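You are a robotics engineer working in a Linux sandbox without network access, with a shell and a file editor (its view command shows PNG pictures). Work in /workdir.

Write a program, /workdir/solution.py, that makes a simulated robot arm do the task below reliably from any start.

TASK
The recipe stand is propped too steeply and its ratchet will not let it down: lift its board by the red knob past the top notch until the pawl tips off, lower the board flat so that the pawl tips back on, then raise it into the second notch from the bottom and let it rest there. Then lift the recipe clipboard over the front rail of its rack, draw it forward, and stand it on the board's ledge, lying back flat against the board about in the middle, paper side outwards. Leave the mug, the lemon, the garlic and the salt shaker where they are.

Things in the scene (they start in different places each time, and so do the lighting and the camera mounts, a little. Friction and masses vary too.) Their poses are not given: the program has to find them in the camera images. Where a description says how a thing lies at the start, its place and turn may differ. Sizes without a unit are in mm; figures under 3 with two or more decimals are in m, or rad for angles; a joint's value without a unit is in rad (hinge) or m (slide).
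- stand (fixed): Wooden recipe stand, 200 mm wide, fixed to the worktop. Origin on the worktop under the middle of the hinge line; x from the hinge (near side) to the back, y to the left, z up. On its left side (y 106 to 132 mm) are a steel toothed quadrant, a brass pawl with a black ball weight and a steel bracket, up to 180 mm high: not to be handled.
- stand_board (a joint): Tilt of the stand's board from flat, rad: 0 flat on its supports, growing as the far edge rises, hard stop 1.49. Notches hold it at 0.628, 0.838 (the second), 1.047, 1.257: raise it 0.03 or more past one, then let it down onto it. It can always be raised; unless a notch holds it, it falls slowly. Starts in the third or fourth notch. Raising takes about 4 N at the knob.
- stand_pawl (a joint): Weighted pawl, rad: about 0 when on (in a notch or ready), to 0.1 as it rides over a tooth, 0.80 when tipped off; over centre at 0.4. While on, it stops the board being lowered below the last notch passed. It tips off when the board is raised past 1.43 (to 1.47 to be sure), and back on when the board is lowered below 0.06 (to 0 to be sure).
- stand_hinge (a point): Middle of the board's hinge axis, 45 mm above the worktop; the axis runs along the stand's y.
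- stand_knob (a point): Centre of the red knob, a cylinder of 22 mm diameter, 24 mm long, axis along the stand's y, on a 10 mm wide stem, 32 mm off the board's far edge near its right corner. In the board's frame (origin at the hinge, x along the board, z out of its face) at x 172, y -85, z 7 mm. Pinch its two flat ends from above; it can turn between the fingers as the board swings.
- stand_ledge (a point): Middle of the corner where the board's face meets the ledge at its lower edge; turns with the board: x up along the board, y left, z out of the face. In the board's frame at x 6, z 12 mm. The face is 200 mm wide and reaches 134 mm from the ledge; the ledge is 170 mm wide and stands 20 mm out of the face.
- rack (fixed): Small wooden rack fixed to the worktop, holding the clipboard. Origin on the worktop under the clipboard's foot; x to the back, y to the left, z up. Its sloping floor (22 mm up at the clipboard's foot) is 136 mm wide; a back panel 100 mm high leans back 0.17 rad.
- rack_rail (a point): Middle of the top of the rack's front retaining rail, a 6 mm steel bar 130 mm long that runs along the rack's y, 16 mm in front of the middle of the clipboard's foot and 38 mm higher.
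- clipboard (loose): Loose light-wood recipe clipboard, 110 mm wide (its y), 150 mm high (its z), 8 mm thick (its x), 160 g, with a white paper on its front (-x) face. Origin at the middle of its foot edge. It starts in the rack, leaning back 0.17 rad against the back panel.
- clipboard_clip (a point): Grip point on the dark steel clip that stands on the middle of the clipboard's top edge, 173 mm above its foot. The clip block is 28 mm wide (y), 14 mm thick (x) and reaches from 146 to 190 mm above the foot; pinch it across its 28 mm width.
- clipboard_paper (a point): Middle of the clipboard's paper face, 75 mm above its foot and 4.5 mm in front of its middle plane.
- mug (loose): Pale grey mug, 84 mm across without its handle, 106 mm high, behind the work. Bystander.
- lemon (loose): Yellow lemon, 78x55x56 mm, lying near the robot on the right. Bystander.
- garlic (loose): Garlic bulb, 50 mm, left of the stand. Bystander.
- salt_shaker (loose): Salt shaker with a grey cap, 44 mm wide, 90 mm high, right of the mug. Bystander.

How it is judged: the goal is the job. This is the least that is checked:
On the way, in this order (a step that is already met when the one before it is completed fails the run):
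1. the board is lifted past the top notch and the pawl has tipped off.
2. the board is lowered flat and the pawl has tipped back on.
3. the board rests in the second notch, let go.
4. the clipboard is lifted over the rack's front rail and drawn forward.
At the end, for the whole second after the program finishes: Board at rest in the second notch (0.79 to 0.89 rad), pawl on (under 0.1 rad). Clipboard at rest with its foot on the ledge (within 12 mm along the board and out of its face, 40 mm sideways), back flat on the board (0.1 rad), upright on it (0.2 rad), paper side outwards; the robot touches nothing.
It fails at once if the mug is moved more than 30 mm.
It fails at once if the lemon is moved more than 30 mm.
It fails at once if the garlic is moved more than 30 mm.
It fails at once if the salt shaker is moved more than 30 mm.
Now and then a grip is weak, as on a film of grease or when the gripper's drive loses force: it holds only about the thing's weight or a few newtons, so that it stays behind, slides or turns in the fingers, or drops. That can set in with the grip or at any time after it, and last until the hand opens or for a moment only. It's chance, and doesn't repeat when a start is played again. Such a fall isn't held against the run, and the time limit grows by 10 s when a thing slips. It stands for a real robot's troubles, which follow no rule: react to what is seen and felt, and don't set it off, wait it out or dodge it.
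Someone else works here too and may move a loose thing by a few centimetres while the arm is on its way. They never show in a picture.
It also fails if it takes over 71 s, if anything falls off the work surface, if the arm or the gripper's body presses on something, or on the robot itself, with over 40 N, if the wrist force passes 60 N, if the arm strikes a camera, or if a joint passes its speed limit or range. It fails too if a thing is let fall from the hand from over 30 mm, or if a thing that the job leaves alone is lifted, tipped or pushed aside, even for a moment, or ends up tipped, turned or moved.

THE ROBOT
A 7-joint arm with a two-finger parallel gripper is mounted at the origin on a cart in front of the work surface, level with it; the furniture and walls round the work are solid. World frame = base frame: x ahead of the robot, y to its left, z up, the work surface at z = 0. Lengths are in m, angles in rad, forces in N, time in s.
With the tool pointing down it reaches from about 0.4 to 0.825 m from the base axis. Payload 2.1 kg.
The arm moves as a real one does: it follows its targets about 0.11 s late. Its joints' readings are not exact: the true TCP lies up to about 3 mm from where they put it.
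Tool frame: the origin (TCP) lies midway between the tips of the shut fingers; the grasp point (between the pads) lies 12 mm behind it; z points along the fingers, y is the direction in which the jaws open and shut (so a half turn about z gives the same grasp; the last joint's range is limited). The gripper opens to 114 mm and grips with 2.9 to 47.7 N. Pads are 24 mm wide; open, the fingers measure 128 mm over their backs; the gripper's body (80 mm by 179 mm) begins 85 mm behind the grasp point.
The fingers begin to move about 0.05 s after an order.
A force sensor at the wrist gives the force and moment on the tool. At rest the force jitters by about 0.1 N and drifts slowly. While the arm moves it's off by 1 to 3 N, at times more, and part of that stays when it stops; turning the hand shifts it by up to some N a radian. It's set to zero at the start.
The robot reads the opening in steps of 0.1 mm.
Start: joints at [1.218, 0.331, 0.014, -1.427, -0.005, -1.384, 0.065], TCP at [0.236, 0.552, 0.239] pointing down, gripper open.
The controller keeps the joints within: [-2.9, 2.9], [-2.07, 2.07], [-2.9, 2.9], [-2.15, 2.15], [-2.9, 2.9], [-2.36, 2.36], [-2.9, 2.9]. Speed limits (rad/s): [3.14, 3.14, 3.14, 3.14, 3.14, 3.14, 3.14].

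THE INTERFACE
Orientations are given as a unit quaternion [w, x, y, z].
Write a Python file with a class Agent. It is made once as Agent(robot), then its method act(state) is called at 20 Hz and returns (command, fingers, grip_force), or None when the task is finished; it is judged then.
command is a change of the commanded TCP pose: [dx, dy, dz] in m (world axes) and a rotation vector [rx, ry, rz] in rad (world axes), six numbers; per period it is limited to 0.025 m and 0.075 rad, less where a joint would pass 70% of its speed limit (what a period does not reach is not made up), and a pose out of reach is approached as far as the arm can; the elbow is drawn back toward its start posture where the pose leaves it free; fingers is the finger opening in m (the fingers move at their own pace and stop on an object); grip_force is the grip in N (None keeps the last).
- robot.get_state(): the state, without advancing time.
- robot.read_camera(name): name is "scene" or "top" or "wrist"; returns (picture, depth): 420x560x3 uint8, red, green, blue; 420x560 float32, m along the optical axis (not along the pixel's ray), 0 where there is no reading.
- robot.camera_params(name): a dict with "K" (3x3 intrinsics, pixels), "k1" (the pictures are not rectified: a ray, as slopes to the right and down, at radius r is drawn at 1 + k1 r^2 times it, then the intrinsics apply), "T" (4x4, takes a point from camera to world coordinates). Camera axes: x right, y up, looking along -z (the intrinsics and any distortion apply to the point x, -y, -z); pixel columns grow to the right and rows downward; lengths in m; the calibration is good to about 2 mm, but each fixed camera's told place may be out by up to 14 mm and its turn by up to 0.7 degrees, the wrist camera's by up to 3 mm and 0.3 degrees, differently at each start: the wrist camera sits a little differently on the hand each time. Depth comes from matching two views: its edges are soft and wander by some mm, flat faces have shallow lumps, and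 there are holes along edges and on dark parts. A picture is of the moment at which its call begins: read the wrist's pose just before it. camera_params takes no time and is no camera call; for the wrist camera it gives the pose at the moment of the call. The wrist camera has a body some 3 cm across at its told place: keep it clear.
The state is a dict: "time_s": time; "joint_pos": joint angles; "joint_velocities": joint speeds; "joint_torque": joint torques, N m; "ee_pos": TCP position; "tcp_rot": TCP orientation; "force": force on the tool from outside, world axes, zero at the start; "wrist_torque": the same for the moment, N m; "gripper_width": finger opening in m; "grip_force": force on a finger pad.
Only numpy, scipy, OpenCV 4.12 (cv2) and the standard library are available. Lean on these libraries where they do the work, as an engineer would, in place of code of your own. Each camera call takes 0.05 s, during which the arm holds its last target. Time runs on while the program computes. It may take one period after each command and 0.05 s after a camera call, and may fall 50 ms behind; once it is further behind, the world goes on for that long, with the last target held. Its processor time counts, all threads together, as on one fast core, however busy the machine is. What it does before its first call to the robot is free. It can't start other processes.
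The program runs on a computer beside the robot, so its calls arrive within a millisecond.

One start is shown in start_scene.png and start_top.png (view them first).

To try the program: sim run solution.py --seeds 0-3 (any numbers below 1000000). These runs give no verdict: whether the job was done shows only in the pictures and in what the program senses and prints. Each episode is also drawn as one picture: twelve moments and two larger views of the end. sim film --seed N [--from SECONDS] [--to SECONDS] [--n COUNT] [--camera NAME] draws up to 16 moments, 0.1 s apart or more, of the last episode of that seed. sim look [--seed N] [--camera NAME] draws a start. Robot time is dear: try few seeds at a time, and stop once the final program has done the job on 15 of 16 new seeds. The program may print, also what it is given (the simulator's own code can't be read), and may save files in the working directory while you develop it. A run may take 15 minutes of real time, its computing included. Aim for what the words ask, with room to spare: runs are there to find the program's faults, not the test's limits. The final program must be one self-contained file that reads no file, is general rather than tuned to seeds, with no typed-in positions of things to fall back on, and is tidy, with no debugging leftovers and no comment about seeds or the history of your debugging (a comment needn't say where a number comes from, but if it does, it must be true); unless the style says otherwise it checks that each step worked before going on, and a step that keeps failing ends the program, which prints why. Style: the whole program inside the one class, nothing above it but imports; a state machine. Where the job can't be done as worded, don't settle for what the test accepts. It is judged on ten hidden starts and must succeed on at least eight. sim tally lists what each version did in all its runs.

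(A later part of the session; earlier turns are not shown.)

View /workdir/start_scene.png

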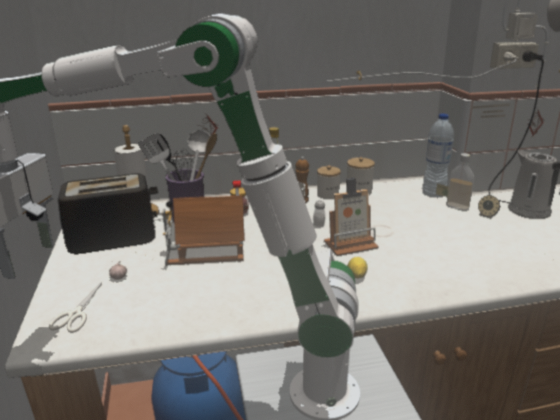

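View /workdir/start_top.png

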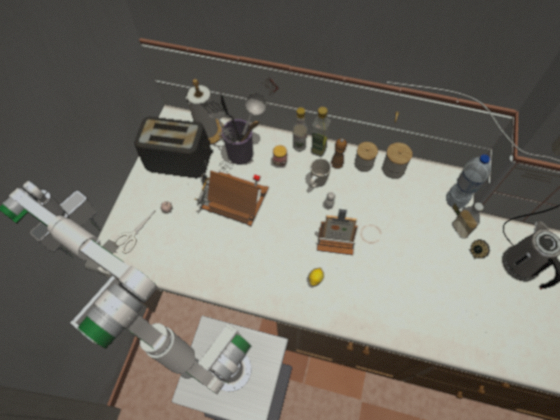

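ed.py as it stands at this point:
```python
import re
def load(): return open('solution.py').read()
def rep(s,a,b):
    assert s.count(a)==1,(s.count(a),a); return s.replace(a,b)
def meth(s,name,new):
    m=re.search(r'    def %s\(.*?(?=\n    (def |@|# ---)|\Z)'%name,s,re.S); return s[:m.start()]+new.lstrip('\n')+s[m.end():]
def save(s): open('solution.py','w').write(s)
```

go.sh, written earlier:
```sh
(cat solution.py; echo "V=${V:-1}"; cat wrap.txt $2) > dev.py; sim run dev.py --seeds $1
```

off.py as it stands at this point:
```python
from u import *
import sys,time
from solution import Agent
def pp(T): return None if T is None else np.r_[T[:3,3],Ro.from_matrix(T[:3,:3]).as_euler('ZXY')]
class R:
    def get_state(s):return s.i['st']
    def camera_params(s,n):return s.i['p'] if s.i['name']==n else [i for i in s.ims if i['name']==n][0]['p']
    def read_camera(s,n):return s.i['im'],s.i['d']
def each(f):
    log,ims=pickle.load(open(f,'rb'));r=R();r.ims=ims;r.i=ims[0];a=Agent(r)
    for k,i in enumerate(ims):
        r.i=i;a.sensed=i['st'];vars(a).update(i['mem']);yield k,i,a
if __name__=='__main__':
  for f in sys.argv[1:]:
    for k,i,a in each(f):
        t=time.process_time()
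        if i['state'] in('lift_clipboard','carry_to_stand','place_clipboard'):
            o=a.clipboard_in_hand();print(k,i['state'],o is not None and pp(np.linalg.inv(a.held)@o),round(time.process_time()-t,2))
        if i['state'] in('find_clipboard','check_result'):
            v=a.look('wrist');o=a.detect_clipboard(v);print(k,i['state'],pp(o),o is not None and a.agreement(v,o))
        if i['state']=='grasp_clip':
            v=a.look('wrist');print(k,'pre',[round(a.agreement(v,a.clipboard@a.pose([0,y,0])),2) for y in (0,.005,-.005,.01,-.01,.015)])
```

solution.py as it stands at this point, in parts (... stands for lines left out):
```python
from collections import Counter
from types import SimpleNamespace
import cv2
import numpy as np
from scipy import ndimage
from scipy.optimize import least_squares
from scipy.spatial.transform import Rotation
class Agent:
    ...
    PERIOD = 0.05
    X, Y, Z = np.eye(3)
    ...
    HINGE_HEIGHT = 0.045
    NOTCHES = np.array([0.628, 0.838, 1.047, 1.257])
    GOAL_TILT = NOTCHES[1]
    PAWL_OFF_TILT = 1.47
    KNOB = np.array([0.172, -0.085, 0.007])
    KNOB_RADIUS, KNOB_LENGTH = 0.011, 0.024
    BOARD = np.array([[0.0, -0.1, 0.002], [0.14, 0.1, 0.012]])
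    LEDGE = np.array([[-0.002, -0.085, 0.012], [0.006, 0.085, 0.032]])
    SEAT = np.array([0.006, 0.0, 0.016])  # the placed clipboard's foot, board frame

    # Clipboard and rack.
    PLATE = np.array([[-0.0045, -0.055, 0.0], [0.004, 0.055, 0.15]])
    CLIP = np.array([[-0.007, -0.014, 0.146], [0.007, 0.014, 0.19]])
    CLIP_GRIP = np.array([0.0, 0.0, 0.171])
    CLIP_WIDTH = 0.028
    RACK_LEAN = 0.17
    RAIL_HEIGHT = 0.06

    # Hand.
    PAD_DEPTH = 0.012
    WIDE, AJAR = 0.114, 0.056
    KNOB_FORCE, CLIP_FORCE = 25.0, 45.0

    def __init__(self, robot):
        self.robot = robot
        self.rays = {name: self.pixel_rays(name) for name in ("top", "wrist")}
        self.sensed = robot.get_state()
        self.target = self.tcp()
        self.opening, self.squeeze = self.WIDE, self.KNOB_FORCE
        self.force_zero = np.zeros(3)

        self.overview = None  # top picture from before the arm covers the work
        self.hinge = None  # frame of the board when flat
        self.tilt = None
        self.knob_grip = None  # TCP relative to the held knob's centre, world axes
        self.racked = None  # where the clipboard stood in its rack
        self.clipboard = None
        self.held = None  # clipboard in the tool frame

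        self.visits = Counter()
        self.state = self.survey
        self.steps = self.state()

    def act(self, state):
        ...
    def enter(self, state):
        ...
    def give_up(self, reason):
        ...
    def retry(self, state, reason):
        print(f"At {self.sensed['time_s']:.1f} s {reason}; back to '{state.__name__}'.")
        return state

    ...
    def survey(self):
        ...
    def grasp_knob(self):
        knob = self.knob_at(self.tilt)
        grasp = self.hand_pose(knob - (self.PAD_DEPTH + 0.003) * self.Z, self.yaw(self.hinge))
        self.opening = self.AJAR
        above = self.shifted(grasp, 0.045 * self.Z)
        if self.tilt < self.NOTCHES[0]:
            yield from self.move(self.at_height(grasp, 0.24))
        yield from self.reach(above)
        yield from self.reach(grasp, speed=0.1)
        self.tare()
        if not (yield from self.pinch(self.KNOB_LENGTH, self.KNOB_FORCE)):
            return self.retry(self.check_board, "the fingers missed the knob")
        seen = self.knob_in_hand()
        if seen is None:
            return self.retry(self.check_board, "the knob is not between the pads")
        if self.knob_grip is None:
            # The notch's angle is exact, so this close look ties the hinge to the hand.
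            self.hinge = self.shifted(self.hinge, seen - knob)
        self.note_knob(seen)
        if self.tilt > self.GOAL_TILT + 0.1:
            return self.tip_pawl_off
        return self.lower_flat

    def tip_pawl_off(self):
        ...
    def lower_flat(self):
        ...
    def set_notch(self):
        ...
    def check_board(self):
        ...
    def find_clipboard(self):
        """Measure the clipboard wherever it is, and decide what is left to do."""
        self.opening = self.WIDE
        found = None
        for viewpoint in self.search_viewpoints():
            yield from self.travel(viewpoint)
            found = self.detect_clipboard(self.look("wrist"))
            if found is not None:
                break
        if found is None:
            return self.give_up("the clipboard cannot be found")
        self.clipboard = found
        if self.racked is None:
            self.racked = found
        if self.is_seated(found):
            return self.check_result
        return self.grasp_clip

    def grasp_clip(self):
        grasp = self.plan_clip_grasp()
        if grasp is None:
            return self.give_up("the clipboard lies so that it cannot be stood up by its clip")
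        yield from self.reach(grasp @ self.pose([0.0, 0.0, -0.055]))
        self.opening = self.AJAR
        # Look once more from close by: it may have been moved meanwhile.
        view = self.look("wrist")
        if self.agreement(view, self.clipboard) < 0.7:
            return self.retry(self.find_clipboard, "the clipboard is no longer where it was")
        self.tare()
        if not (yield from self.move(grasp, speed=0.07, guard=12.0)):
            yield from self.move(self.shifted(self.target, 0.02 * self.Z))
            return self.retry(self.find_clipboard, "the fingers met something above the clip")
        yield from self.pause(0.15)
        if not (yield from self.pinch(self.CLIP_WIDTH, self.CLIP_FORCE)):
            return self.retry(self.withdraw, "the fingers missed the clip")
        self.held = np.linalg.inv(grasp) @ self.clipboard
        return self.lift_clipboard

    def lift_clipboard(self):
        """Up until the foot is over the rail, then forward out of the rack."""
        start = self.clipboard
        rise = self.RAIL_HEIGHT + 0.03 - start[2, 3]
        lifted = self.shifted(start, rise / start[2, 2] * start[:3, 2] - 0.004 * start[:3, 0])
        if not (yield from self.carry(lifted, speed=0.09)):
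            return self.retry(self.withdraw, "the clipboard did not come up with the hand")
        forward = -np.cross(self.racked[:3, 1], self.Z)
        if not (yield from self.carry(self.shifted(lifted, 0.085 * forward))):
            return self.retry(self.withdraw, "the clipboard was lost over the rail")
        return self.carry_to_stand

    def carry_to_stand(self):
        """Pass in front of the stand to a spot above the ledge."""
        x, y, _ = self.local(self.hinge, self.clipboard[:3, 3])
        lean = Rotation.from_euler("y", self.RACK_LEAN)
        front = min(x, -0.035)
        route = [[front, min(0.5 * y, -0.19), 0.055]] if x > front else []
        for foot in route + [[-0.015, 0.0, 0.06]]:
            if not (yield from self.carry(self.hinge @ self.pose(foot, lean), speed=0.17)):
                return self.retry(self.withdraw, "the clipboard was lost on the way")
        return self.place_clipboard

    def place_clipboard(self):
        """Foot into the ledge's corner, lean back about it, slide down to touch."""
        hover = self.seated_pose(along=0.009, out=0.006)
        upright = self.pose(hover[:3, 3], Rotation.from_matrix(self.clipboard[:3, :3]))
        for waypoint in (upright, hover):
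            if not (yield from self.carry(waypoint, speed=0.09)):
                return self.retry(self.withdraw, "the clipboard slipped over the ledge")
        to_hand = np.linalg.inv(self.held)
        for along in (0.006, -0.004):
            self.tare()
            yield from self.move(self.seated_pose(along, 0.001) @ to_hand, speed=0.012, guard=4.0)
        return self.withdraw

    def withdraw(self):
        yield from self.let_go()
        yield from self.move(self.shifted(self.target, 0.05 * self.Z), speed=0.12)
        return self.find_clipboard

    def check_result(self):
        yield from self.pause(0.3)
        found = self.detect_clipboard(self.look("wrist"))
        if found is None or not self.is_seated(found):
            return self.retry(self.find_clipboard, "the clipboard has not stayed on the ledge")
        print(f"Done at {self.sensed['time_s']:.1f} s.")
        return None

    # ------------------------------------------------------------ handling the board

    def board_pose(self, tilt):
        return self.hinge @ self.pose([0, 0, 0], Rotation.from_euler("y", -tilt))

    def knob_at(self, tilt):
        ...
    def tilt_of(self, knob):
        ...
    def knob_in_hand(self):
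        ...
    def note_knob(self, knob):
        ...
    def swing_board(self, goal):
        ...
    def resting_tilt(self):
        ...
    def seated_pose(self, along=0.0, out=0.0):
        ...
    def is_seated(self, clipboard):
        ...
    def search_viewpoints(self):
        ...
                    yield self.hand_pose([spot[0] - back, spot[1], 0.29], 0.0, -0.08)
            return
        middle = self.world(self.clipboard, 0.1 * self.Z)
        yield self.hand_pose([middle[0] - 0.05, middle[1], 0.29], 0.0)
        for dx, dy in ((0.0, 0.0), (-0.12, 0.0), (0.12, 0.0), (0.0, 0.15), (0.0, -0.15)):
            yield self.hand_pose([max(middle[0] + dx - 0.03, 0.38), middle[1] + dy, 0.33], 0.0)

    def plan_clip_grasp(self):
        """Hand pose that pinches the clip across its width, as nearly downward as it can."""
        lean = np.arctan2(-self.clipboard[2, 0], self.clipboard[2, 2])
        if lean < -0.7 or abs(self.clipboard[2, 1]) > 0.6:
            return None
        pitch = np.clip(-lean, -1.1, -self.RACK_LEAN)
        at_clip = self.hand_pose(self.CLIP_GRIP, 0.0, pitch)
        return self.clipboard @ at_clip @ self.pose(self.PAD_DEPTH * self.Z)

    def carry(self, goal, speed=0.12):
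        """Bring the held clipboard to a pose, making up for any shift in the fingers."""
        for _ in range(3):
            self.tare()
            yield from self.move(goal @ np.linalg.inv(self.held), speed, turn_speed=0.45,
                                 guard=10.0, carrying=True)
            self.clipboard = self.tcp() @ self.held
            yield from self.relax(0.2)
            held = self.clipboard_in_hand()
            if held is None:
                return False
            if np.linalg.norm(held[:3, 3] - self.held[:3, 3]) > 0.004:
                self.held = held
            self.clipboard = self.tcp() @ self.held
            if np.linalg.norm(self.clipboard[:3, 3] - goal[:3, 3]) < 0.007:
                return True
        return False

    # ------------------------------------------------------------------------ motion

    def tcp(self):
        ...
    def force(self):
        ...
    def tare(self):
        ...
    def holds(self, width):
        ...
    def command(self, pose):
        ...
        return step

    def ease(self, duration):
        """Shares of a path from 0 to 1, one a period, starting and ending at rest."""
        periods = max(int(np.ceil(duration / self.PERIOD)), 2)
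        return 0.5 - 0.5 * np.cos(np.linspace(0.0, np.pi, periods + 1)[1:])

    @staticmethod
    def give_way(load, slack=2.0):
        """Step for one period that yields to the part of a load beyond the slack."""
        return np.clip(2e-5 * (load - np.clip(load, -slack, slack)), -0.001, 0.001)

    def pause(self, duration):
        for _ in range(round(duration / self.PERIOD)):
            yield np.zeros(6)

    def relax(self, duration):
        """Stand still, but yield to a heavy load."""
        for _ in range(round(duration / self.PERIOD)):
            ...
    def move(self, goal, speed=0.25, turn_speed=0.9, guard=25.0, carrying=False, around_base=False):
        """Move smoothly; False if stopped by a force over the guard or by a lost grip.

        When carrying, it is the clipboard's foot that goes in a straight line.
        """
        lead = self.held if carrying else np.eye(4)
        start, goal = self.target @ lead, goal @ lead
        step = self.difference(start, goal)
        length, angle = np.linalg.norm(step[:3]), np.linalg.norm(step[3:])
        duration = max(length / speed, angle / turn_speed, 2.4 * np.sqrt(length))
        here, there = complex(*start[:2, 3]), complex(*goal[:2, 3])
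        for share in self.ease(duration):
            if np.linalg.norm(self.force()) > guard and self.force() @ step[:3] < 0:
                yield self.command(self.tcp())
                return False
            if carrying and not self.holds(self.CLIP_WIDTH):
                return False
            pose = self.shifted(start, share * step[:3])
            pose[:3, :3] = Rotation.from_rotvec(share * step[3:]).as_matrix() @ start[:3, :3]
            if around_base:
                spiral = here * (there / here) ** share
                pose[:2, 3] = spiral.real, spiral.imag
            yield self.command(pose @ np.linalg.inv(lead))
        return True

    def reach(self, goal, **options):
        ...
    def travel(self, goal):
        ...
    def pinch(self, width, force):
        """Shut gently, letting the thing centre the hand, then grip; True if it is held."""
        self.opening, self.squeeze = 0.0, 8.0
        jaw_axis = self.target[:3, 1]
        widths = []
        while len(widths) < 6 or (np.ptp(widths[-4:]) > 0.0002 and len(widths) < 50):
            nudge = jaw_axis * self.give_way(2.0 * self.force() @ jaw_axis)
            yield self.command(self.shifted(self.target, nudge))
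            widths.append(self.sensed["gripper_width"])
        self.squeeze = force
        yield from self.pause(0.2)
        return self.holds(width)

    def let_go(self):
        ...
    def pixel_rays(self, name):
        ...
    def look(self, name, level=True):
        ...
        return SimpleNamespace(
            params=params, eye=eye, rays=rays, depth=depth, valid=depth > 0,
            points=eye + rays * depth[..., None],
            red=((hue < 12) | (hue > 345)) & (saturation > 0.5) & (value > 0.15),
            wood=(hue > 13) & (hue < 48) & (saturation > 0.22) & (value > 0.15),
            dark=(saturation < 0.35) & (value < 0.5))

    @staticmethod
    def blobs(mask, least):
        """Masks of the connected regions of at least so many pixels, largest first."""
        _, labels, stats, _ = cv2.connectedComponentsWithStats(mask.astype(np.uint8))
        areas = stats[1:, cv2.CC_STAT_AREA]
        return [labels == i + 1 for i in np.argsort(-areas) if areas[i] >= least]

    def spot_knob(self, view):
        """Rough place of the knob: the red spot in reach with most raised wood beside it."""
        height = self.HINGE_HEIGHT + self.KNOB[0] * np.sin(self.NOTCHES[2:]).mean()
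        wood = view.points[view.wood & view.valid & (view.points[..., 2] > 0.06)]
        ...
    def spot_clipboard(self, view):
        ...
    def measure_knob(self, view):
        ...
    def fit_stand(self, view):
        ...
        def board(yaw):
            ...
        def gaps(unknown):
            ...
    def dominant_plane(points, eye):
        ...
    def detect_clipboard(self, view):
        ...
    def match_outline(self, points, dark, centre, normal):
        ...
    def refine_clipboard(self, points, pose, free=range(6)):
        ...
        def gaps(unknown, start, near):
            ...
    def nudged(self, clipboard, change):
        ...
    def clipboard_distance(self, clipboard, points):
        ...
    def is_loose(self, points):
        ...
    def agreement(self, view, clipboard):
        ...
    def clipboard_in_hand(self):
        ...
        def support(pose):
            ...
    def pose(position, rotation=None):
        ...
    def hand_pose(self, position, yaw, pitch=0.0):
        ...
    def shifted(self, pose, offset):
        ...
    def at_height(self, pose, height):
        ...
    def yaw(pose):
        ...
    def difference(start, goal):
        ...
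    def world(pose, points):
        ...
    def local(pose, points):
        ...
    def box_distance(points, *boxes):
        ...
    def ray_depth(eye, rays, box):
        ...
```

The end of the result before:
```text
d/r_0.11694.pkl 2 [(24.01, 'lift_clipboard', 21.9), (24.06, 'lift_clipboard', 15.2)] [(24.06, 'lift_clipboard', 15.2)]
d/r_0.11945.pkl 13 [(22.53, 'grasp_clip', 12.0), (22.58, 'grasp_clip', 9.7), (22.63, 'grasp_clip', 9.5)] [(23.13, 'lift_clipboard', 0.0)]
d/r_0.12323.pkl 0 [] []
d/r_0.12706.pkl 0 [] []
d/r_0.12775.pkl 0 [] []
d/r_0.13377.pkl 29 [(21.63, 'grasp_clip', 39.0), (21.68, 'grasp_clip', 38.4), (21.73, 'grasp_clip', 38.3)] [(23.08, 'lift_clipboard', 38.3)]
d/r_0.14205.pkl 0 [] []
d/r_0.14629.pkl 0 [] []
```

```bash
cd /workdir; cat > e2.py <<'E'
from ed import *
s=load()
s=rep(s,'''    RAIL_HEIGHT = 0.06
''','''    RAIL_HEIGHT = 0.06
    PANEL = np.array([[0.007, -0.08, 0.0], [0.014, 0.08, 0.102]])  # racked clipboard's frame
''')
s=rep(s,'''    KNOB_FORCE, CLIP_FORCE = 25.0, 45.0
''','''    KNOB_FORCE, CLIP_FORCE, PIVOT_FORCE = 25.0, 45.0, 5.0
    HAND = np.array([[[-0.013, -0.038, -0.1], [0.013, 0.038, -0.004]],  # fingers, ajar
                     [[-0.044, -0.094, -0.25], [0.044, 0.094, -0.093]],  # body
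                     [[0.04, -0.015, -0.205], [0.09, 0.037, -0.153]]])  # camera
    WRIST = np.array([0.0, 0.0, -0.34])  # tool frame
    SHOULDER = np.array([0.0, 0.0, 0.214])
''')
s=rep(s,'''        self.clipboard = None
''','''        self.clipboard = None
        self.surroundings = None  # points of whatever stands round the clipboard
''')
s=rep(s,'''            return self.tip_pawl_off
        return self.lower_flat
''','''            return self.tip_pawl_off
        return self.set_notch if abs(self.tilt - self.NOTCHES[0]) < 0.05 else self.lower_flat
''')
s=rep(s,'''            found = self.detect_clipboard(self.look("wrist"))
            if found is not None:
''','''            view = self.look("wrist")
            found = self.detect_clipboard(view)
            if found is not None:
''')
s=rep(s,'''            return self.check_result
''','''            return self.check_result
        self.surroundings = self.obstacles(view)
''')
s=meth(s,'grasp_clip','''
    def grasp_clip(self):
        grasp = self.plan_clip_grasp()
        if grasp is None:
            return self.give_up("the clipboard lies where the hand cannot get at its clip")
        self.opening = self.AJAR
        above = grasp @ self.pose([0.0, 0.0, -0.055])
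        if above[2, 3] < 0.2:
            yield from self.move(self.at_height(above, 0.24))
        yield from self.reach(above)
        # Look once more from close by: it may have been moved meanwhile.
        if self.agreement(self.look("wrist"), self.clipboard) < 0.7:
            return self.retry(self.find_clipboard, "the clipboard is no longer where it was")
        for waypoint, speed in ((grasp @ self.pose(-0.008 * self.Z), 0.07), (grasp, 0.015)):
            self.tare()
            if not (yield from self.move(waypoint, speed, guard=6.0)):
                break
        yield from self.relax(0.2)
        if np.linalg.norm(self.sensed["ee_pos"] - grasp[:3, 3]) > 0.007:
            return self.retry(self.withdraw, "the fingers met something above the clip")
        if not (yield from self.pinch(self.CLIP_WIDTH, self.CLIP_FORCE)):
            return self.retry(self.withdraw, "the fingers have no firm hold of the clip")
        self.held = np.linalg.inv(grasp) @ self.clipboard
        if abs(self.lean(self.clipboard) - self.RACK_LEAN) > 0.1:
            return self.stand_up
        return self.lift_clipboard

    def stand_up(self):
        """Raise a fallen clipboard onto its foot."""
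        foot, yaw = self.clipboard[:3, 3], self.yaw(self.clipboard)
        upright = self.pose(foot, Rotation.from_euler("ZY", [yaw, 0.1]))
        if (yield from self.pivot(upright, self.RACK_LEAN)) and self.track_clipboard():
            return self.lift_clipboard
        return self.retry(self.withdraw, "the clipboard was lost while being stood up")
''')
s=meth(s,'lift_clipboard','''
    def lift_clipboard(self):
        """Up until the foot is higher than the rail, then forward if it is at the rack."""
        start = self.clipboard
        rise = max(self.RAIL_HEIGHT + 0.03 - start[2, 3], 0.02)
        lifted = self.shifted(start, rise / start[2, 2] * start[:3, 2] - 0.004 * start[:3, 0])
        if not (yield from self.carry(lifted, speed=0.09)):
            return self.retry(self.withdraw, "the clipboard did not come up with the hand")
        x, y, _ = self.local(self.racked, lifted[:3, 3])
        if abs(x) < 0.06 and abs(y) < 0.13:
            forward = -np.cross(self.racked[:3, 1], self.Z)
            if not (yield from self.carry(self.shifted(lifted, (x + 0.09) * forward))):
                return self.retry(self.withdraw, "the clipboard was lost over the rail")
        return self.carry_to_stand
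''')
s=meth(s,'carry_to_stand','''
    def carry_to_stand(self):
        """Pass in front of rack and stand to a spot above the ledge."""
        front, height = -0.035, 0.055
        x, y, _ = self.local(self.hinge, self.clipboard[:3, 3])
        past_rack = self.local(self.hinge, self.world(self.racked, np.array([-0.06, 0.14, 0.07])))
        route = [[-0.01, 0.0, height]]
        if x > front and abs(y) > 0.03:
            route.insert(0, [front, max(y, -0.18), height])
        elif y < past_rack[1]:
            route.insert(0, [min(past_rack[0], front), past_rack[1], height])
        lean = Rotation.from_euler("y", self.RACK_LEAN)
        for foot in route:
            if not (yield from self.carry(self.hinge @ self.pose(foot, lean), speed=0.17)):
                return self.retry(self.withdraw, "the clipboard was lost on the way")
        return self.set_on_ledge
''')
s=meth(s,'place_clipboard','''
    def set_on_ledge(self):
        """Lower the foot into the corner between the board and its ledge."""
        corner = self.seated_pose(along=0.003)[:3, 3]
        standing = self.pose(corner, Rotation.from_euler("ZY", [self.yaw(self.hinge), self.RACK_LEAN]))
        if not (yield from self.carry(self.shifted(standing, 0.009 * self.Z), speed=0.07)):
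            return self.retry(self.withdraw, "the clipboard slipped over the ledge")
        self.tare()
        pressed = self.shifted(standing, -0.003 * self.Z) @ np.linalg.inv(self.held)
        yield from self.move(pressed, speed=0.015, guard=3.5, carrying=True)
        yield from self.relax(0.1)
        if not self.track_clipboard() or np.linalg.norm(self.clipboard[:3, 3] - corner) > 0.02:
            return self.retry(self.withdraw, "the clipboard's foot is not on the ledge")
        return self.lean_back

    def lean_back(self):
        if not (yield from self.pivot(self.seated_pose(), 0.48)):
            return self.retry(self.withdraw, "the clipboard slipped while leaning back")
        return self.withdraw
''')
s=meth(s,'plan_clip_grasp','''
    def clip_grasp(self, slant):
        """The hand in the clipboard's frame, pinching the clip, slanted to the paper side."""
        return self.hand_pose(self.CLIP_GRIP, 0.0, -slant) @ self.pose(self.PAD_DEPTH * self.Z)

    def plan_clip_grasp(self):
        """The most nearly vertical grasp of the clip that is clear and in reach, or None."""
        bearing = np.arctan2(self.clipboard[1, 3], self.clipboard[0, 3])
        if abs(self.clipboard[2, 1]) > 0.7 or abs(self.yaw(self.clipboard) - bearing) > 2.7:
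            return None
        fingertips = np.array([[x, y, 0.0] for x in (-0.012, 0.012) for y in (-0.03, 0.03)])
        for pitch in sorted(np.linspace(-0.8, 0.8, 17), key=abs):
            grasp = self.clipboard @ self.clip_grasp(self.lean(self.clipboard) - pitch)
            sunk = max(0.001 - self.world(grasp, fingertips)[:, 2].min(), 0.0)
            grasp = grasp @ self.pose(sunk / grasp[2, 2] * self.Z)
            arm = self.world(grasp, self.WRIST) - self.SHOULDER
            in_reach = 0.455 < np.linalg.norm(arm) < 0.9 and np.hypot(*arm[:2]) > 0.36
            hits = np.sum(self.box_distance(self.local(grasp, self.surroundings), *self.HAND) < 0)
            if in_reach and hits < 5:
                return grasp
        return None

    def track_clipboard(self):
        """Update where the held clipboard is; False if it is held no longer."""
        held = self.clipboard_in_hand()
        if held is not None and np.linalg.norm(held[:3, 3] - self.held[:3, 3]) > 0.004:
            self.held = held
        self.clipboard = self.tcp() @ self.held
        return held is not None

    def pivot(self, goal, slant):
        """Swing the clipboard on its supported foot, letting the clip turn in a light grip."""
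        clip = self.pose(self.CLIP_GRIP)
        start, held = self.target @ self.held, self.held
        held_after = np.linalg.inv(self.clip_grasp(slant))
        self.squeeze = self.PIVOT_FORCE
        self.tare()
        for share in self.ease(0.6 + np.linalg.norm(self.difference(start, goal)[3:]) / 0.7):
            if not self.holds(self.CLIP_WIDTH) or np.linalg.norm(self.force()) > 20.0:
                return False
            self.clipboard = self.blend(start, goal, share)
            self.held = self.blend(held @ clip, held_after @ clip, share) @ np.linalg.inv(clip)
            yield self.command(self.clipboard @ np.linalg.inv(self.held))
        yield from self.relax(0.25)
        return self.holds(self.CLIP_WIDTH)
''')
s=meth(s,'carry','''
    def carry(self, goal, speed=0.12):
        """Bring the held clipboard to a pose, making up for any shift in the fingers."""
        self.squeeze = self.CLIP_FORCE
        for tolerance in (0.007, 0.007, 0.01, 0.02):
            self.tare()
            yield from self.move(goal @ np.linalg.inv(self.held), speed, turn_speed=0.6,
                                 guard=10.0, carrying=True)
            yield from self.relax(0.2)
            if not self.track_clipboard():
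                return False
            if np.linalg.norm(self.clipboard[:3, 3] - goal[:3, 3]) < tolerance:
                return True
        return False
''')
s=meth(s,'withdraw','''
    def withdraw(self):
        yield from self.let_go()
        self.tare()
        yield from self.move(self.shifted(self.target, 0.05 * self.Z), speed=0.12)
        return self.find_clipboard

    def put_down(self):
        """If the clipboard is still in the hand, lower it onto something before letting go."""
        self.tare()
        yield from self.move(self.at_height(self.target, 0.1), speed=0.04, guard=5.0, carrying=True)
        return self.withdraw
''')
for m in ("did not come up","was lost over","was lost on the","slipped over the"):
    s=rep(s,'self.withdraw, "the clipboard '+m,'self.put_down, "the clipboard '+m)
s=rep(s,'''self.withdraw, "the clipboard's foot''','''self.put_down, "the clipboard's foot''')
s=rep(s,"back to '{state.__name__}'","going on with '{state.__name__}'")
s=rep(s,'''            pose = self.shifted(start, share * step[:3])
            pose[:3, :3] = Rotation.from_rotvec(share * step[3:]).as_matrix() @ start[:3, :3]
''','''            pose = self.blend(start, goal, share)
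''')
s=rep(s,'''    @staticmethod
    def world(''','''    def blend(self, start, goal, share):
        step = share * self.difference(start, goal)
        turn = Rotation.from_rotvec(step[3:]) * Rotation.from_matrix(start[:3, :3])
        return self.pose(start[:3, 3] + step[:3], turn)

    @staticmethod
    def world(''')
s=rep(s,'''    @staticmethod
    def difference(''','''    @staticmethod
    def lean(pose):
        return np.arctan2(-pose[2, 0], pose[2, 2])

    @staticmethod
    def difference(''')
s=rep(s,'''        return self.holds(width)
''','''        return self.holds(width) and self.sensed["grip_force"] > 0.5 * force
''')
s=rep(s,"the fingers missed the knob","the fingers have no firm hold of the knob")
s=meth(s,'is_loose','''
    def fixtures(self):
        """Frames and boxes of the fixed parts that the clipboard comes close to."""
        parts = [(self.board_pose(self.tilt), box) for box in (self.BOARD, self.LEDGE)]
        return parts if self.racked is None else parts + [(self.racked, self.PANEL)]

    def is_loose(self, points):
        """Which points belong to neither the worktop nor a fixture."""
        gaps = [self.box_distance(self.local(frame, points), box) for frame, box in self.fixtures()]
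        return np.min(gaps + [points[:, 2]], axis=0) > 0.0045

    def obstacles(self, view):
        """Points on the fixtures and on all else in view but clipboard, worktop and hand."""
        points = view.points[(view.depth > 0.2) & (view.points[..., 2] > 0.015)][::4]
        solids = [self.world(frame, np.stack(np.meshgrid(*np.linspace(*box, 15).T), -1).reshape(-1, 3))
                  for frame, box in self.fixtures()]
        return np.vstack([points[self.clipboard_distance(self.clipboard, points) > 0.012], *solids])
''')
save(s)
E
python3 e2.py; sed -i "s/'place_clipboard'/'set_on_ledge','stand_up'/" off.py
cat > drop.txt <<'E'
    def tamper(s,o,st):
        if s.state.__name__==WHEN and not hasattr(s,'t0'): s.t0=st['time_s']+DT
        if hasattr(s,'t0') and s.t0<=st['time_s']<s.t0+.35: return o[0],.034,o[2]
        return o
    def carry(s,goal,speed=.12):
        if LEAN and not (hasattr(s,'t0') and s.sensed['time_s']>s.t0) and s.state.__name__=='carry_to_stand': goal=goal@s.pose([0,0,0],Rotation.from_euler('y',LEAN))
        return (yield from Base.carry(s,goal,speed))
E
cat > dr.sh <<'E'
(cat drop.txt; echo "WHEN,DT,LEAN='$2',$3,${4:-0}") > t.txt; sh go.sh $1 t.txt | grep -v "knob tilt" | cut -c1-170
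E
sh dr.sh 8 carry_to_stand 0.0;  sh dr.sh 9 carry_to_stand 1.0; sh dr.sh 10 carry_to_stand 1.2 -0.3
```

```text
seed 8: ran (53.45 s, 0.85 s of it while the program computed)
  peaks (forces smoothed over 0.04 s; joint_speed as a share of its limit): {'wrist_N': 7.24, 'joint_speed': 0.29}
  printed:
    4.35 end survey peakF 4.4 tilt 1.047 q [ 0.22  0.29 -0.13 -1.37  0.04 -1.48  0.09]
    7.00 end grasp_knob peakF 3.5 tilt 1.047 q [ 0.04  0.48 -0.01 -1.34  0.   -1.32 -0.12]
    9.05 end tip_pawl_off peakF 7.9 tilt 1.471 q [ 0.03  0.32 -0.02 -1.52  0.01 -1.29 -0.14]
    12.00 end lower_flat peakF 4.7 tilt 0.003 q [ 0.01  0.76  0.06 -1.23 -0.05 -1.16 -0.07]
    15.60 end set_notch peakF 6.9 tilt 0.841 q [ 0.    0.53  0.05 -1.31 -0.03 -1.3  -0.09]
    18.10 end check_board peakF 2.8 tilt 0.838 q [ 0.05  0.36  0.05 -1.32 -0.02 -1.46 -0.04]
       detect [ 0.5494 -0.3065  0.0209 -0.0438 -0.0166  0.1747] 1.0 0.18s 
    19.85 end find_clipboard peakF 3.1 tilt 0.838 q [-0.43  0.22 -0.14 -1.46  0.08 -1.4  -0.58]
    23.30 end grasp_clip peakF 3.7 tilt 0.838 q [-0.42  0.47 -0.   -1.37 -0.02 -1.3  -0.37]
       inhand [ 0.0012 -0.      0.0015 -0.      0.     -0.0056]
       inhand [ 0.001  -0.      0.0016 -0.      0.     -0.0039]
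    25.30 end lift_clipboard peakF 4.3 tilt 0.838 q [-0.45  0.3  -0.02 -1.46 -0.01 -1.38 -0.43]
       inhand None
    At 25.7 s the clipboard was lost on the way; going on with 'put_down'.
    25.70 end carry_to_stand peakF 2.2 tilt 0.838 q [-0.44  0.29 -0.01 -1.46 -0.01 -1.38 -0.42]
    25.70 end put_down peakF 0.0 tilt 0.838 q [-0.44  0.29 -0.01 -1.46 -0.01 -1.38 -0.42]
    26.50 end withdraw peakF 2.6 tilt 0.838 q [-0.45  0.27 -0.   -1.38 -0.01 -1.48 -0.42]
       detect [ 0.4822 -0.3014  0.0024 -0.0764  0.02    0.6268] 1.0 0.18s ('seat err', array([-0.0546, -0.3405, -0.1262, -0.1517,  0.1618, -0.0959]))
    27.35 end find_clipboard peakF 3.1 tilt 0.838 q [-0.48  0.17 -0.03 -1.51  0.01 -1.46 -0.52]
    31.48 end grasp_clip peakF 4.2 tilt 0.838 q [-0.47  0.52  0.04 -1.4  -0.   -1.23 -0.36]
    At 32.1 s the clipboard was lost while being stood up; going on with 'withdraw'.
    32.08 end stand_up peakF 3.6 tilt 0.838 q [-0.48  0.46  0.03 -1.47  0.01 -1.21 -0.38]
    33.08 end withdraw peakF 3.2 tilt 0.838 q [-0.48  0.4   0.03 -1.43  0.01 -1.29 -0.39]
       detect [ 0.4821 -0.302   0.0018 -0.069  -0.0126  0.6218] 0.99 0.17s ('seat err', array([-0.0543, -0.341 , -0.1268, -0.1679,  0.1325, -0.0985]))
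    34.68 end find_clipboard peakF 2.8 tilt 0.838 q [-0.51  0.24  0.01 -1.43 -0.   -1.47 -0.51]
    38.72 end grasp_clip peakF 2.6 tilt 0.838 q [-0.45  0.51  0.03 -1.43 -0.03 -1.2  -0.34]
       inhand [ 0.035   0.     -0.0011 -0.      0.     -0.2126]
    40.32 end stand_up peakF 3.8 tilt 0.838 q [-0.49  0.31 -0.01 -1.64  0.04 -1.13 -0.45]
       inhand [-0.0554 -0.      0.0089 -0.      0.      0.3361]
       inhand [-0.0006  0.      0.     -0.      0.      0.003 ]
       inhand [-0.0008 -0.      0.0001 -0.      0.      0.0043]
    43.22 end lift_clipboard peakF 4.1 tilt 0.838 q [-0.57  0.01 -0.09 -1.82  0.26 -0.99 -0.69]
       inhand [-0.0006 -0.      0.     -0.      0.      0.0032]
       inhand [-0.0001 -0.      0.     -0.      0.      0.0004]
    46.02 end carry_to_stand peakF 5.9 tilt 0.838 q [ 0.02  0.19  0.18 -1.56 -0.04 -1.27  0.05]
       inhand [ 0.0005 -0.     -0.0001 -0.      0.     -0.0035]
       inhand [ 0.0002  0.     -0.     -0.      0.     -0.0026]
    47.67 end set_on_ledge peakF 3.1 tilt 0.838 q [ 0.09  0.23  0.09 -1.6  -0.03 -1.19  0.03]
    49.42 end lean_back peakF 8.0 tilt 0.838 q [ 0.09  0.69  0.14 -1.04 -0.07 -1.67  0.06]
    50.27 end withdraw peakF 6.9 tilt 0.838 q [ 0.09  0.68  0.14 -0.96 -0.07 -1.76  0.06]
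       detect [ 0.5564  0.0557  0.0594  0.1463 -0.0062  0.7396] 1.0 0.19s ('seat err', array([-0.    ,  0.0022, -0.0003, -0.0025, -0.0061,  0.0068]))
    51.37 end find_clipboard peakF 2.7 tilt 0.838 q [ 0.15  0.26  0.03 -1.4  -0.01 -1.48  0.18]
       detect [ 0.5565  0.0543  0.0594  0.1524 -0.008   0.7399] 1.0 0.18s ('seat err', array([-0.0001,  0.0008, -0.0005,  0.0008, -0.0115,  0.0071]))
    Done at 51.9 s.
    51.86 end check_result peakF 1.5 tilt 0.838 q [ 0.15  0.26  0.03 -1.4  -0.01 -1.48  0.18]
    d/r_0.14760.pkl hinge [0.5648 0.0546 0.0445 0.1441 0.     0.    ]
seed 8 drawn, picture: /workdir/pics/film_16_8.png
1 run
seed 9: ran (69.07 s, 4.57 s of it while the program computed)
  peaks (forces smoothed over 0.04 s; joint_speed as a share of its limit): {'wrist_N': 7.91, 'joint_speed': 0.44}
  printed:
    3.90 end survey peakF 3.4 tilt 1.257 q [ 0.51  0.06 -0.19 -1.64  0.01 -1.44  0.32]
    6.50 end grasp_knob peakF 4.3 tilt 1.257 q [ 0.29  0.2  -0.14 -1.7   0.03 -1.24  0.35]
    7.50 end tip_pawl_off peakF 5.9 tilt 1.459 q [ 0.3   0.12 -0.12 -1.78  0.01 -1.24  0.4 ]
    11.10 end lower_flat peakF 5.4 tilt 0.001 q [ 0.1   0.56 -0.02 -1.58  0.01 -1.01  0.3 ]
    14.70 end set_notch peakF 7.8 tilt 0.84 q [ 0.14  0.32 -0.02 -1.62  0.01 -1.2   0.34]
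    17.20 end check_board peakF 2.6 tilt 0.838 q [ 0.23  0.17  0.   -1.56 -0.   -1.41  0.45]
       detect [ 0.4939 -0.402   0.0214 -0.1046 -0.0153  0.1737] 0.97 0.17s 
    19.45 end find_clipboard peakF 3.7 tilt 0.838 q [-0.57  0.27 -0.17 -1.4   0.1  -1.42 -0.75]
    22.83 end grasp_clip peakF 2.5 tilt 0.838 q [-0.58  0.49 -0.02 -1.35 -0.01 -1.3  -0.49]
       inhand [ 0.0009  0.      0.0013 -0.      0.     -0.0071]
       inhand [ 0.0022 -0.      0.0014 -0.      0.     -0.0145]
    24.83 end lift_clipboard peakF 3.5 tilt 0.838 q [-0.64  0.32 -0.02 -1.43 -0.01 -1.39 -0.55]
       inhand None
    At 26.2 s the clipboard was lost on the way; going on with 'put_down'.
    26.18 end carry_to_stand peakF 4.7 tilt 0.838 q [-0.38  0.09  0.03 -1.69 -0.01 -1.36 -0.19]
    26.18 end put_down peakF 0.0 tilt 0.838 q [-0.38  0.09  0.03 -1.69 -0.01 -1.36 -0.19]
    27.03 end withdraw peakF 2.6 tilt 0.838 q [-0.37  0.08  0.01 -1.61 -0.01 -1.45 -0.19]
       detect None False 0.93s 
       detect [ 0.4923 -0.1814  0.0038  0.8474 -0.0059  1.5489] 1.0 0.18s ('seat err', array([ 0.1021, -0.3123,  0.0165,  0.9262, -0.63  ,  1.1352]))
    29.79 end find_clipboard peakF 2.3 tilt 0.838 q [-0.35 -0.   -0.03 -1.61 -0.   -1.53 -0.39]
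    34.69 end grasp_clip peakF 3.3 tilt 0.838 q [-0.17  0.48  0.07 -1.78  0.19 -0.76 -1.09]
    At 35.2 s the clipboard was lost while being stood up; going on with 'withdraw'.
    35.24 end stand_up peakF 1.7 tilt 0.838 q [-0.16  0.47  0.06 -1.77  0.18 -0.81 -1.07]
    36.24 end withdraw peakF 1.7 tilt 0.838 q [-0.15  0.4   0.04 -1.72  0.17 -0.91 -1.05]
       detect [ 0.4935 -0.1841  0.0122  0.889  -0.0038  1.5465] 0.76 1.03s ('seat err', array([ 0.0978, -0.3148,  0.024 ,  0.9749, -0.6443,  1.1617]))
    38.49 end find_clipboard peakF 2.7 tilt 0.838 q [-0.07  0.16 -0.08 -1.53  0.01 -1.45 -0.15]
    At 41.9 s the clipboard is no longer where it was; going on with 'find_clipboard'.
    41.88 end grasp_clip peakF 2.3 tilt 0.838 q [-0.17  0.4   0.04 -1.75  0.2  -0.88 -1.13]
       detect None False 0.94s 
       detect None False 0.97s 
       detect [ 0.4923 -0.183   0.0042  0.8498 -0.0058  1.549 ] 1.0 0.19s ('seat err', array([ 0.1021, -0.314 ,  0.017 ,  0.9289, -0.631 ,  1.1369]))
    48.23 end find_clipboard peakF 2.9 tilt 0.838 q [-0.08 -0.06 -0.09 -1.67 -0.01 -1.53 -0.16]
    53.06 end grasp_clip peakF 3.0 tilt 0.838 q [-0.15  0.49  0.04 -1.78  0.2  -0.77 -1.11]
       inhand [ 0.0194 -0.     -0.0047 -0.      0.     -0.0622]
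    56.01 end stand_up peakF 6.7 tilt 0.838 q [-0.24  0.23 -0.06 -1.73  0.08 -1.15 -1.19]
       inhand [-0.0175 -0.      0.0012 -0.      0.      0.1219]
       inhand [-0.0027 -0.      0.0001 -0.      0.      0.0176]
       inhand [-0.0037  0.      0.0001 -0.      0.      0.0233]
    58.26 end lift_clipboard peakF 3.7 tilt 0.838 q [-0.33  0.15 -0.05 -1.62  0.19 -1.31 -1.28]
       inhand [-0.0023 -0.      0.0001 -0.      0.      0.0138]
       inhand [-0.0025  0.      0.0001 -0.      0.      0.0158]
    61.66 end carry_to_stand peakF 3.7 tilt 0.838 q [ 0.21  0.07  0.17 -1.69 -0.05 -1.33  0.61]
       inhand [-0.0018 -0.      0.0001 -0.      0.      0.0123]
       inhand [-0.0011  0.      0.0001 -0.      0.      0.0085]
    63.31 end set_on_ledge peakF 3.3 tilt 0.838 q [ 0.3   0.12  0.07 -1.73 -0.04 -1.24  0.6 ]
    65.06 end lean_back peakF 8.4 tilt 0.838 q [ 0.16  0.51  0.08 -1.33  0.07 -1.55  0.44]
    65.91 end withdraw peakF 7.6 tilt 0.838 q [ 0.14  0.49  0.09 -1.26  0.07 -1.63  0.44]
       detect [ 0.4762  0.1434  0.0594 -0.2162 -0.0041  0.7346] 0.99 0.17s ('seat err', array([ 0.0014,  0.0014,  0.0007, -0.0026, -0.0032,  0.0018]))
    67.01 end find_clipboard peakF 3.9 tilt 0.838 q [ 0.28  0.11  0.06 -1.58 -0.01 -1.45  0.33]
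       detect [ 0.4758  0.1415  0.0596 -0.2151 -0.0057  0.7357] 1.0 0.16s ('seat err', array([ 0.0012, -0.0006,  0.0008, -0.0028, -0.0051,  0.0029]))
    Done at 67.5 s.
    67.48 end check_result peakF 0.9 tilt 0.838 q [ 0.29  0.11  0.05 -1.58 -0.01 -1.45  0.33]
    d/r_0.14363.pkl hinge [ 0.4821  0.1407  0.0447 -0.2164  0.      0.    ]
seed 9 drawn, picture: /workdir/pics/film_17_9.png
1 run
seed 10: ran (50.23 s, 1.72 s of it while the program computed)
  peaks (forces smoothed over 0.04 s; joint_speed as a share of its limit): {'wrist_N': 8.05, 'joint_speed': 0.64}
  printed:
    2.85 end survey peakF 3.1 tilt 1.047 q [ 0.54 -0.05 -0.28 -1.74 -0.02 -1.45  0.26]
    6.60 end grasp_knob peakF 2.6 tilt 1.047 q [ 0.2   0.17 -0.15 -1.77  0.02 -1.21  0.21]
    7.95 end tip_pawl_off peakF 6.3 tilt 1.458 q [ 0.23  0.   -0.13 -1.9   0.   -1.24  0.28]
    10.85 end lower_flat peakF 8.5 tilt 0.004 q [ 0.07  0.47 -0.06 -1.72  0.03 -0.95  0.17]
    13.75 end set_notch peakF 6.1 tilt 0.839 q [ 0.1   0.22 -0.06 -1.76  0.01 -1.17  0.21]
    16.25 end check_board peakF 3.2 tilt 0.838 q [ 0.19  0.05 -0.03 -1.7   0.   -1.4   0.33]
       detect [ 0.5324 -0.4412  0.0203  0.062   0.0006  0.1799] 0.99 0.14s 
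    18.45 end find_clipboard peakF 3.4 tilt 0.838 q [-0.62  0.37 -0.15 -1.28  0.11 -1.45 -0.78]
    21.88 end grasp_clip peakF 2.2 tilt 0.838 q [-0.63  0.6   0.03 -1.17 -0.02 -1.37 -0.66]
       inhand [ 0.0022  0.      0.0001 -0.      0.     -0.0119]
       inhand [ 0.0018 -0.      0.0002 -0.      0.     -0.0106]
    23.88 end lift_clipboard peakF 2.3 tilt 0.838 q [-0.7   0.45  0.03 -1.24 -0.01 -1.45 -0.74]
       inhand None
    At 25.4 s the clipboard was lost on the way; going on with 'put_down'.
    25.43 end carry_to_stand peakF 3.1 tilt 0.838 q [-0.47 -0.11  0.   -1.89  0.07 -1.18 -0.41]
    25.43 end put_down peakF 0.0 tilt 0.838 q [-0.47 -0.11  0.   -1.89  0.07 -1.18 -0.41]
    26.23 end withdraw peakF 2.5 tilt 0.838 q [-0.45 -0.12 -0.02 -1.8   0.06 -1.28 -0.4 ]
       detect None False 0.88s 
       detect [ 0.3371 -0.2511  0.0034  0.7675 -0.0005 -1.55  ] 1.0 0.15s ('seat err', array([ 0.0212, -0.3516, -0.0529,  0.7948, -0.5715, -2.0377]))
    29.12 end find_clipboard peakF 1.7 tilt 0.838 q [-0.41 -0.03 -0.02 -1.64 -0.   -1.53 -0.44]
    34.02 end grasp_clip peakF 3.5 tilt 0.838 q [-0.91  0.34 -0.24 -2.04  0.35 -0.87 -2.14]
       inhand [-0.0047 -0.      0.0022 -0.      0.      0.0237]
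    37.27 end stand_up peakF 7.8 tilt 0.838 q [-0.49  0.02 -0.07 -1.96  0.08 -1.13 -1.36]
       inhand [ 0.0093  0.      0.0071 -0.      0.     -0.0724]
       inhand [ 0.0008 -0.     -0.0201 -0.      0.     -0.0125]
       inhand [-0.0083 -0.     -0.0001 -0.      0.      0.0007]
    39.52 end lift_clipboard peakF 7.8 tilt 0.838 q [-0.42 -0.03 -0.04 -1.81 -0.02 -1.36 -1.24]
       inhand [ 0.0001  0.      0.     -0.      0.     -0.0015]
       inhand [-0.0001  0.      0.     -0.      0.      0.0009]
    42.77 end carry_to_stand peakF 3.0 tilt 0.838 q [ 0.07  0.06  0.19 -1.7   0.01 -1.44  0.43]
       inhand [-0.0002  0.     -0.     -0.      0.      0.0017]
       inhand [-0.0005  0.      0.     -0.      0.      0.0023]
    44.42 end set_on_ledge peakF 6.6 tilt 0.838 q [ 0.17  0.1   0.08 -1.75  0.02 -1.35  0.41]
    46.17 end lean_back peakF 9.1 tilt 0.838 q [ 0.11  0.39  0.06 -1.51  0.06 -1.47  0.33]
    47.02 end withdraw peakF 7.6 tilt 0.838 q [ 0.11  0.37  0.05 -1.44  0.06 -1.57  0.33]
       detect [ 0.4175  0.0959  0.0588 -0.1698 -0.0039  0.7411] 1.0 0.17s ('seat err', array([-0.0015,  0.004 ,  0.0012,  0.0001, -0.0053,  0.0083]))
    48.12 end find_clipboard peakF 3.1 tilt 0.838 q [ 0.24 -0.02  0.02 -1.72  0.   -1.44  0.27]
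       detect [ 0.4175  0.0954  0.059  -0.1677 -0.0023  0.7416] 1.0 0.17s ('seat err', array([-0.0016,  0.0036,  0.0014,  0.0027, -0.0054,  0.0088]))
    Done at 48.6 s.
    48.62 end check_result peakF 0.7 tilt 0.838 q [ 0.25 -0.02  0.01 -1.72  0.   -1.44  0.27]
    d/r_0.13308.pkl hinge [ 0.4249  0.0905  0.0418 -0.1733  0.      0.    ]
seed 10 drawn, picture: /workdir/pics/film_18_10.png
1 run
```

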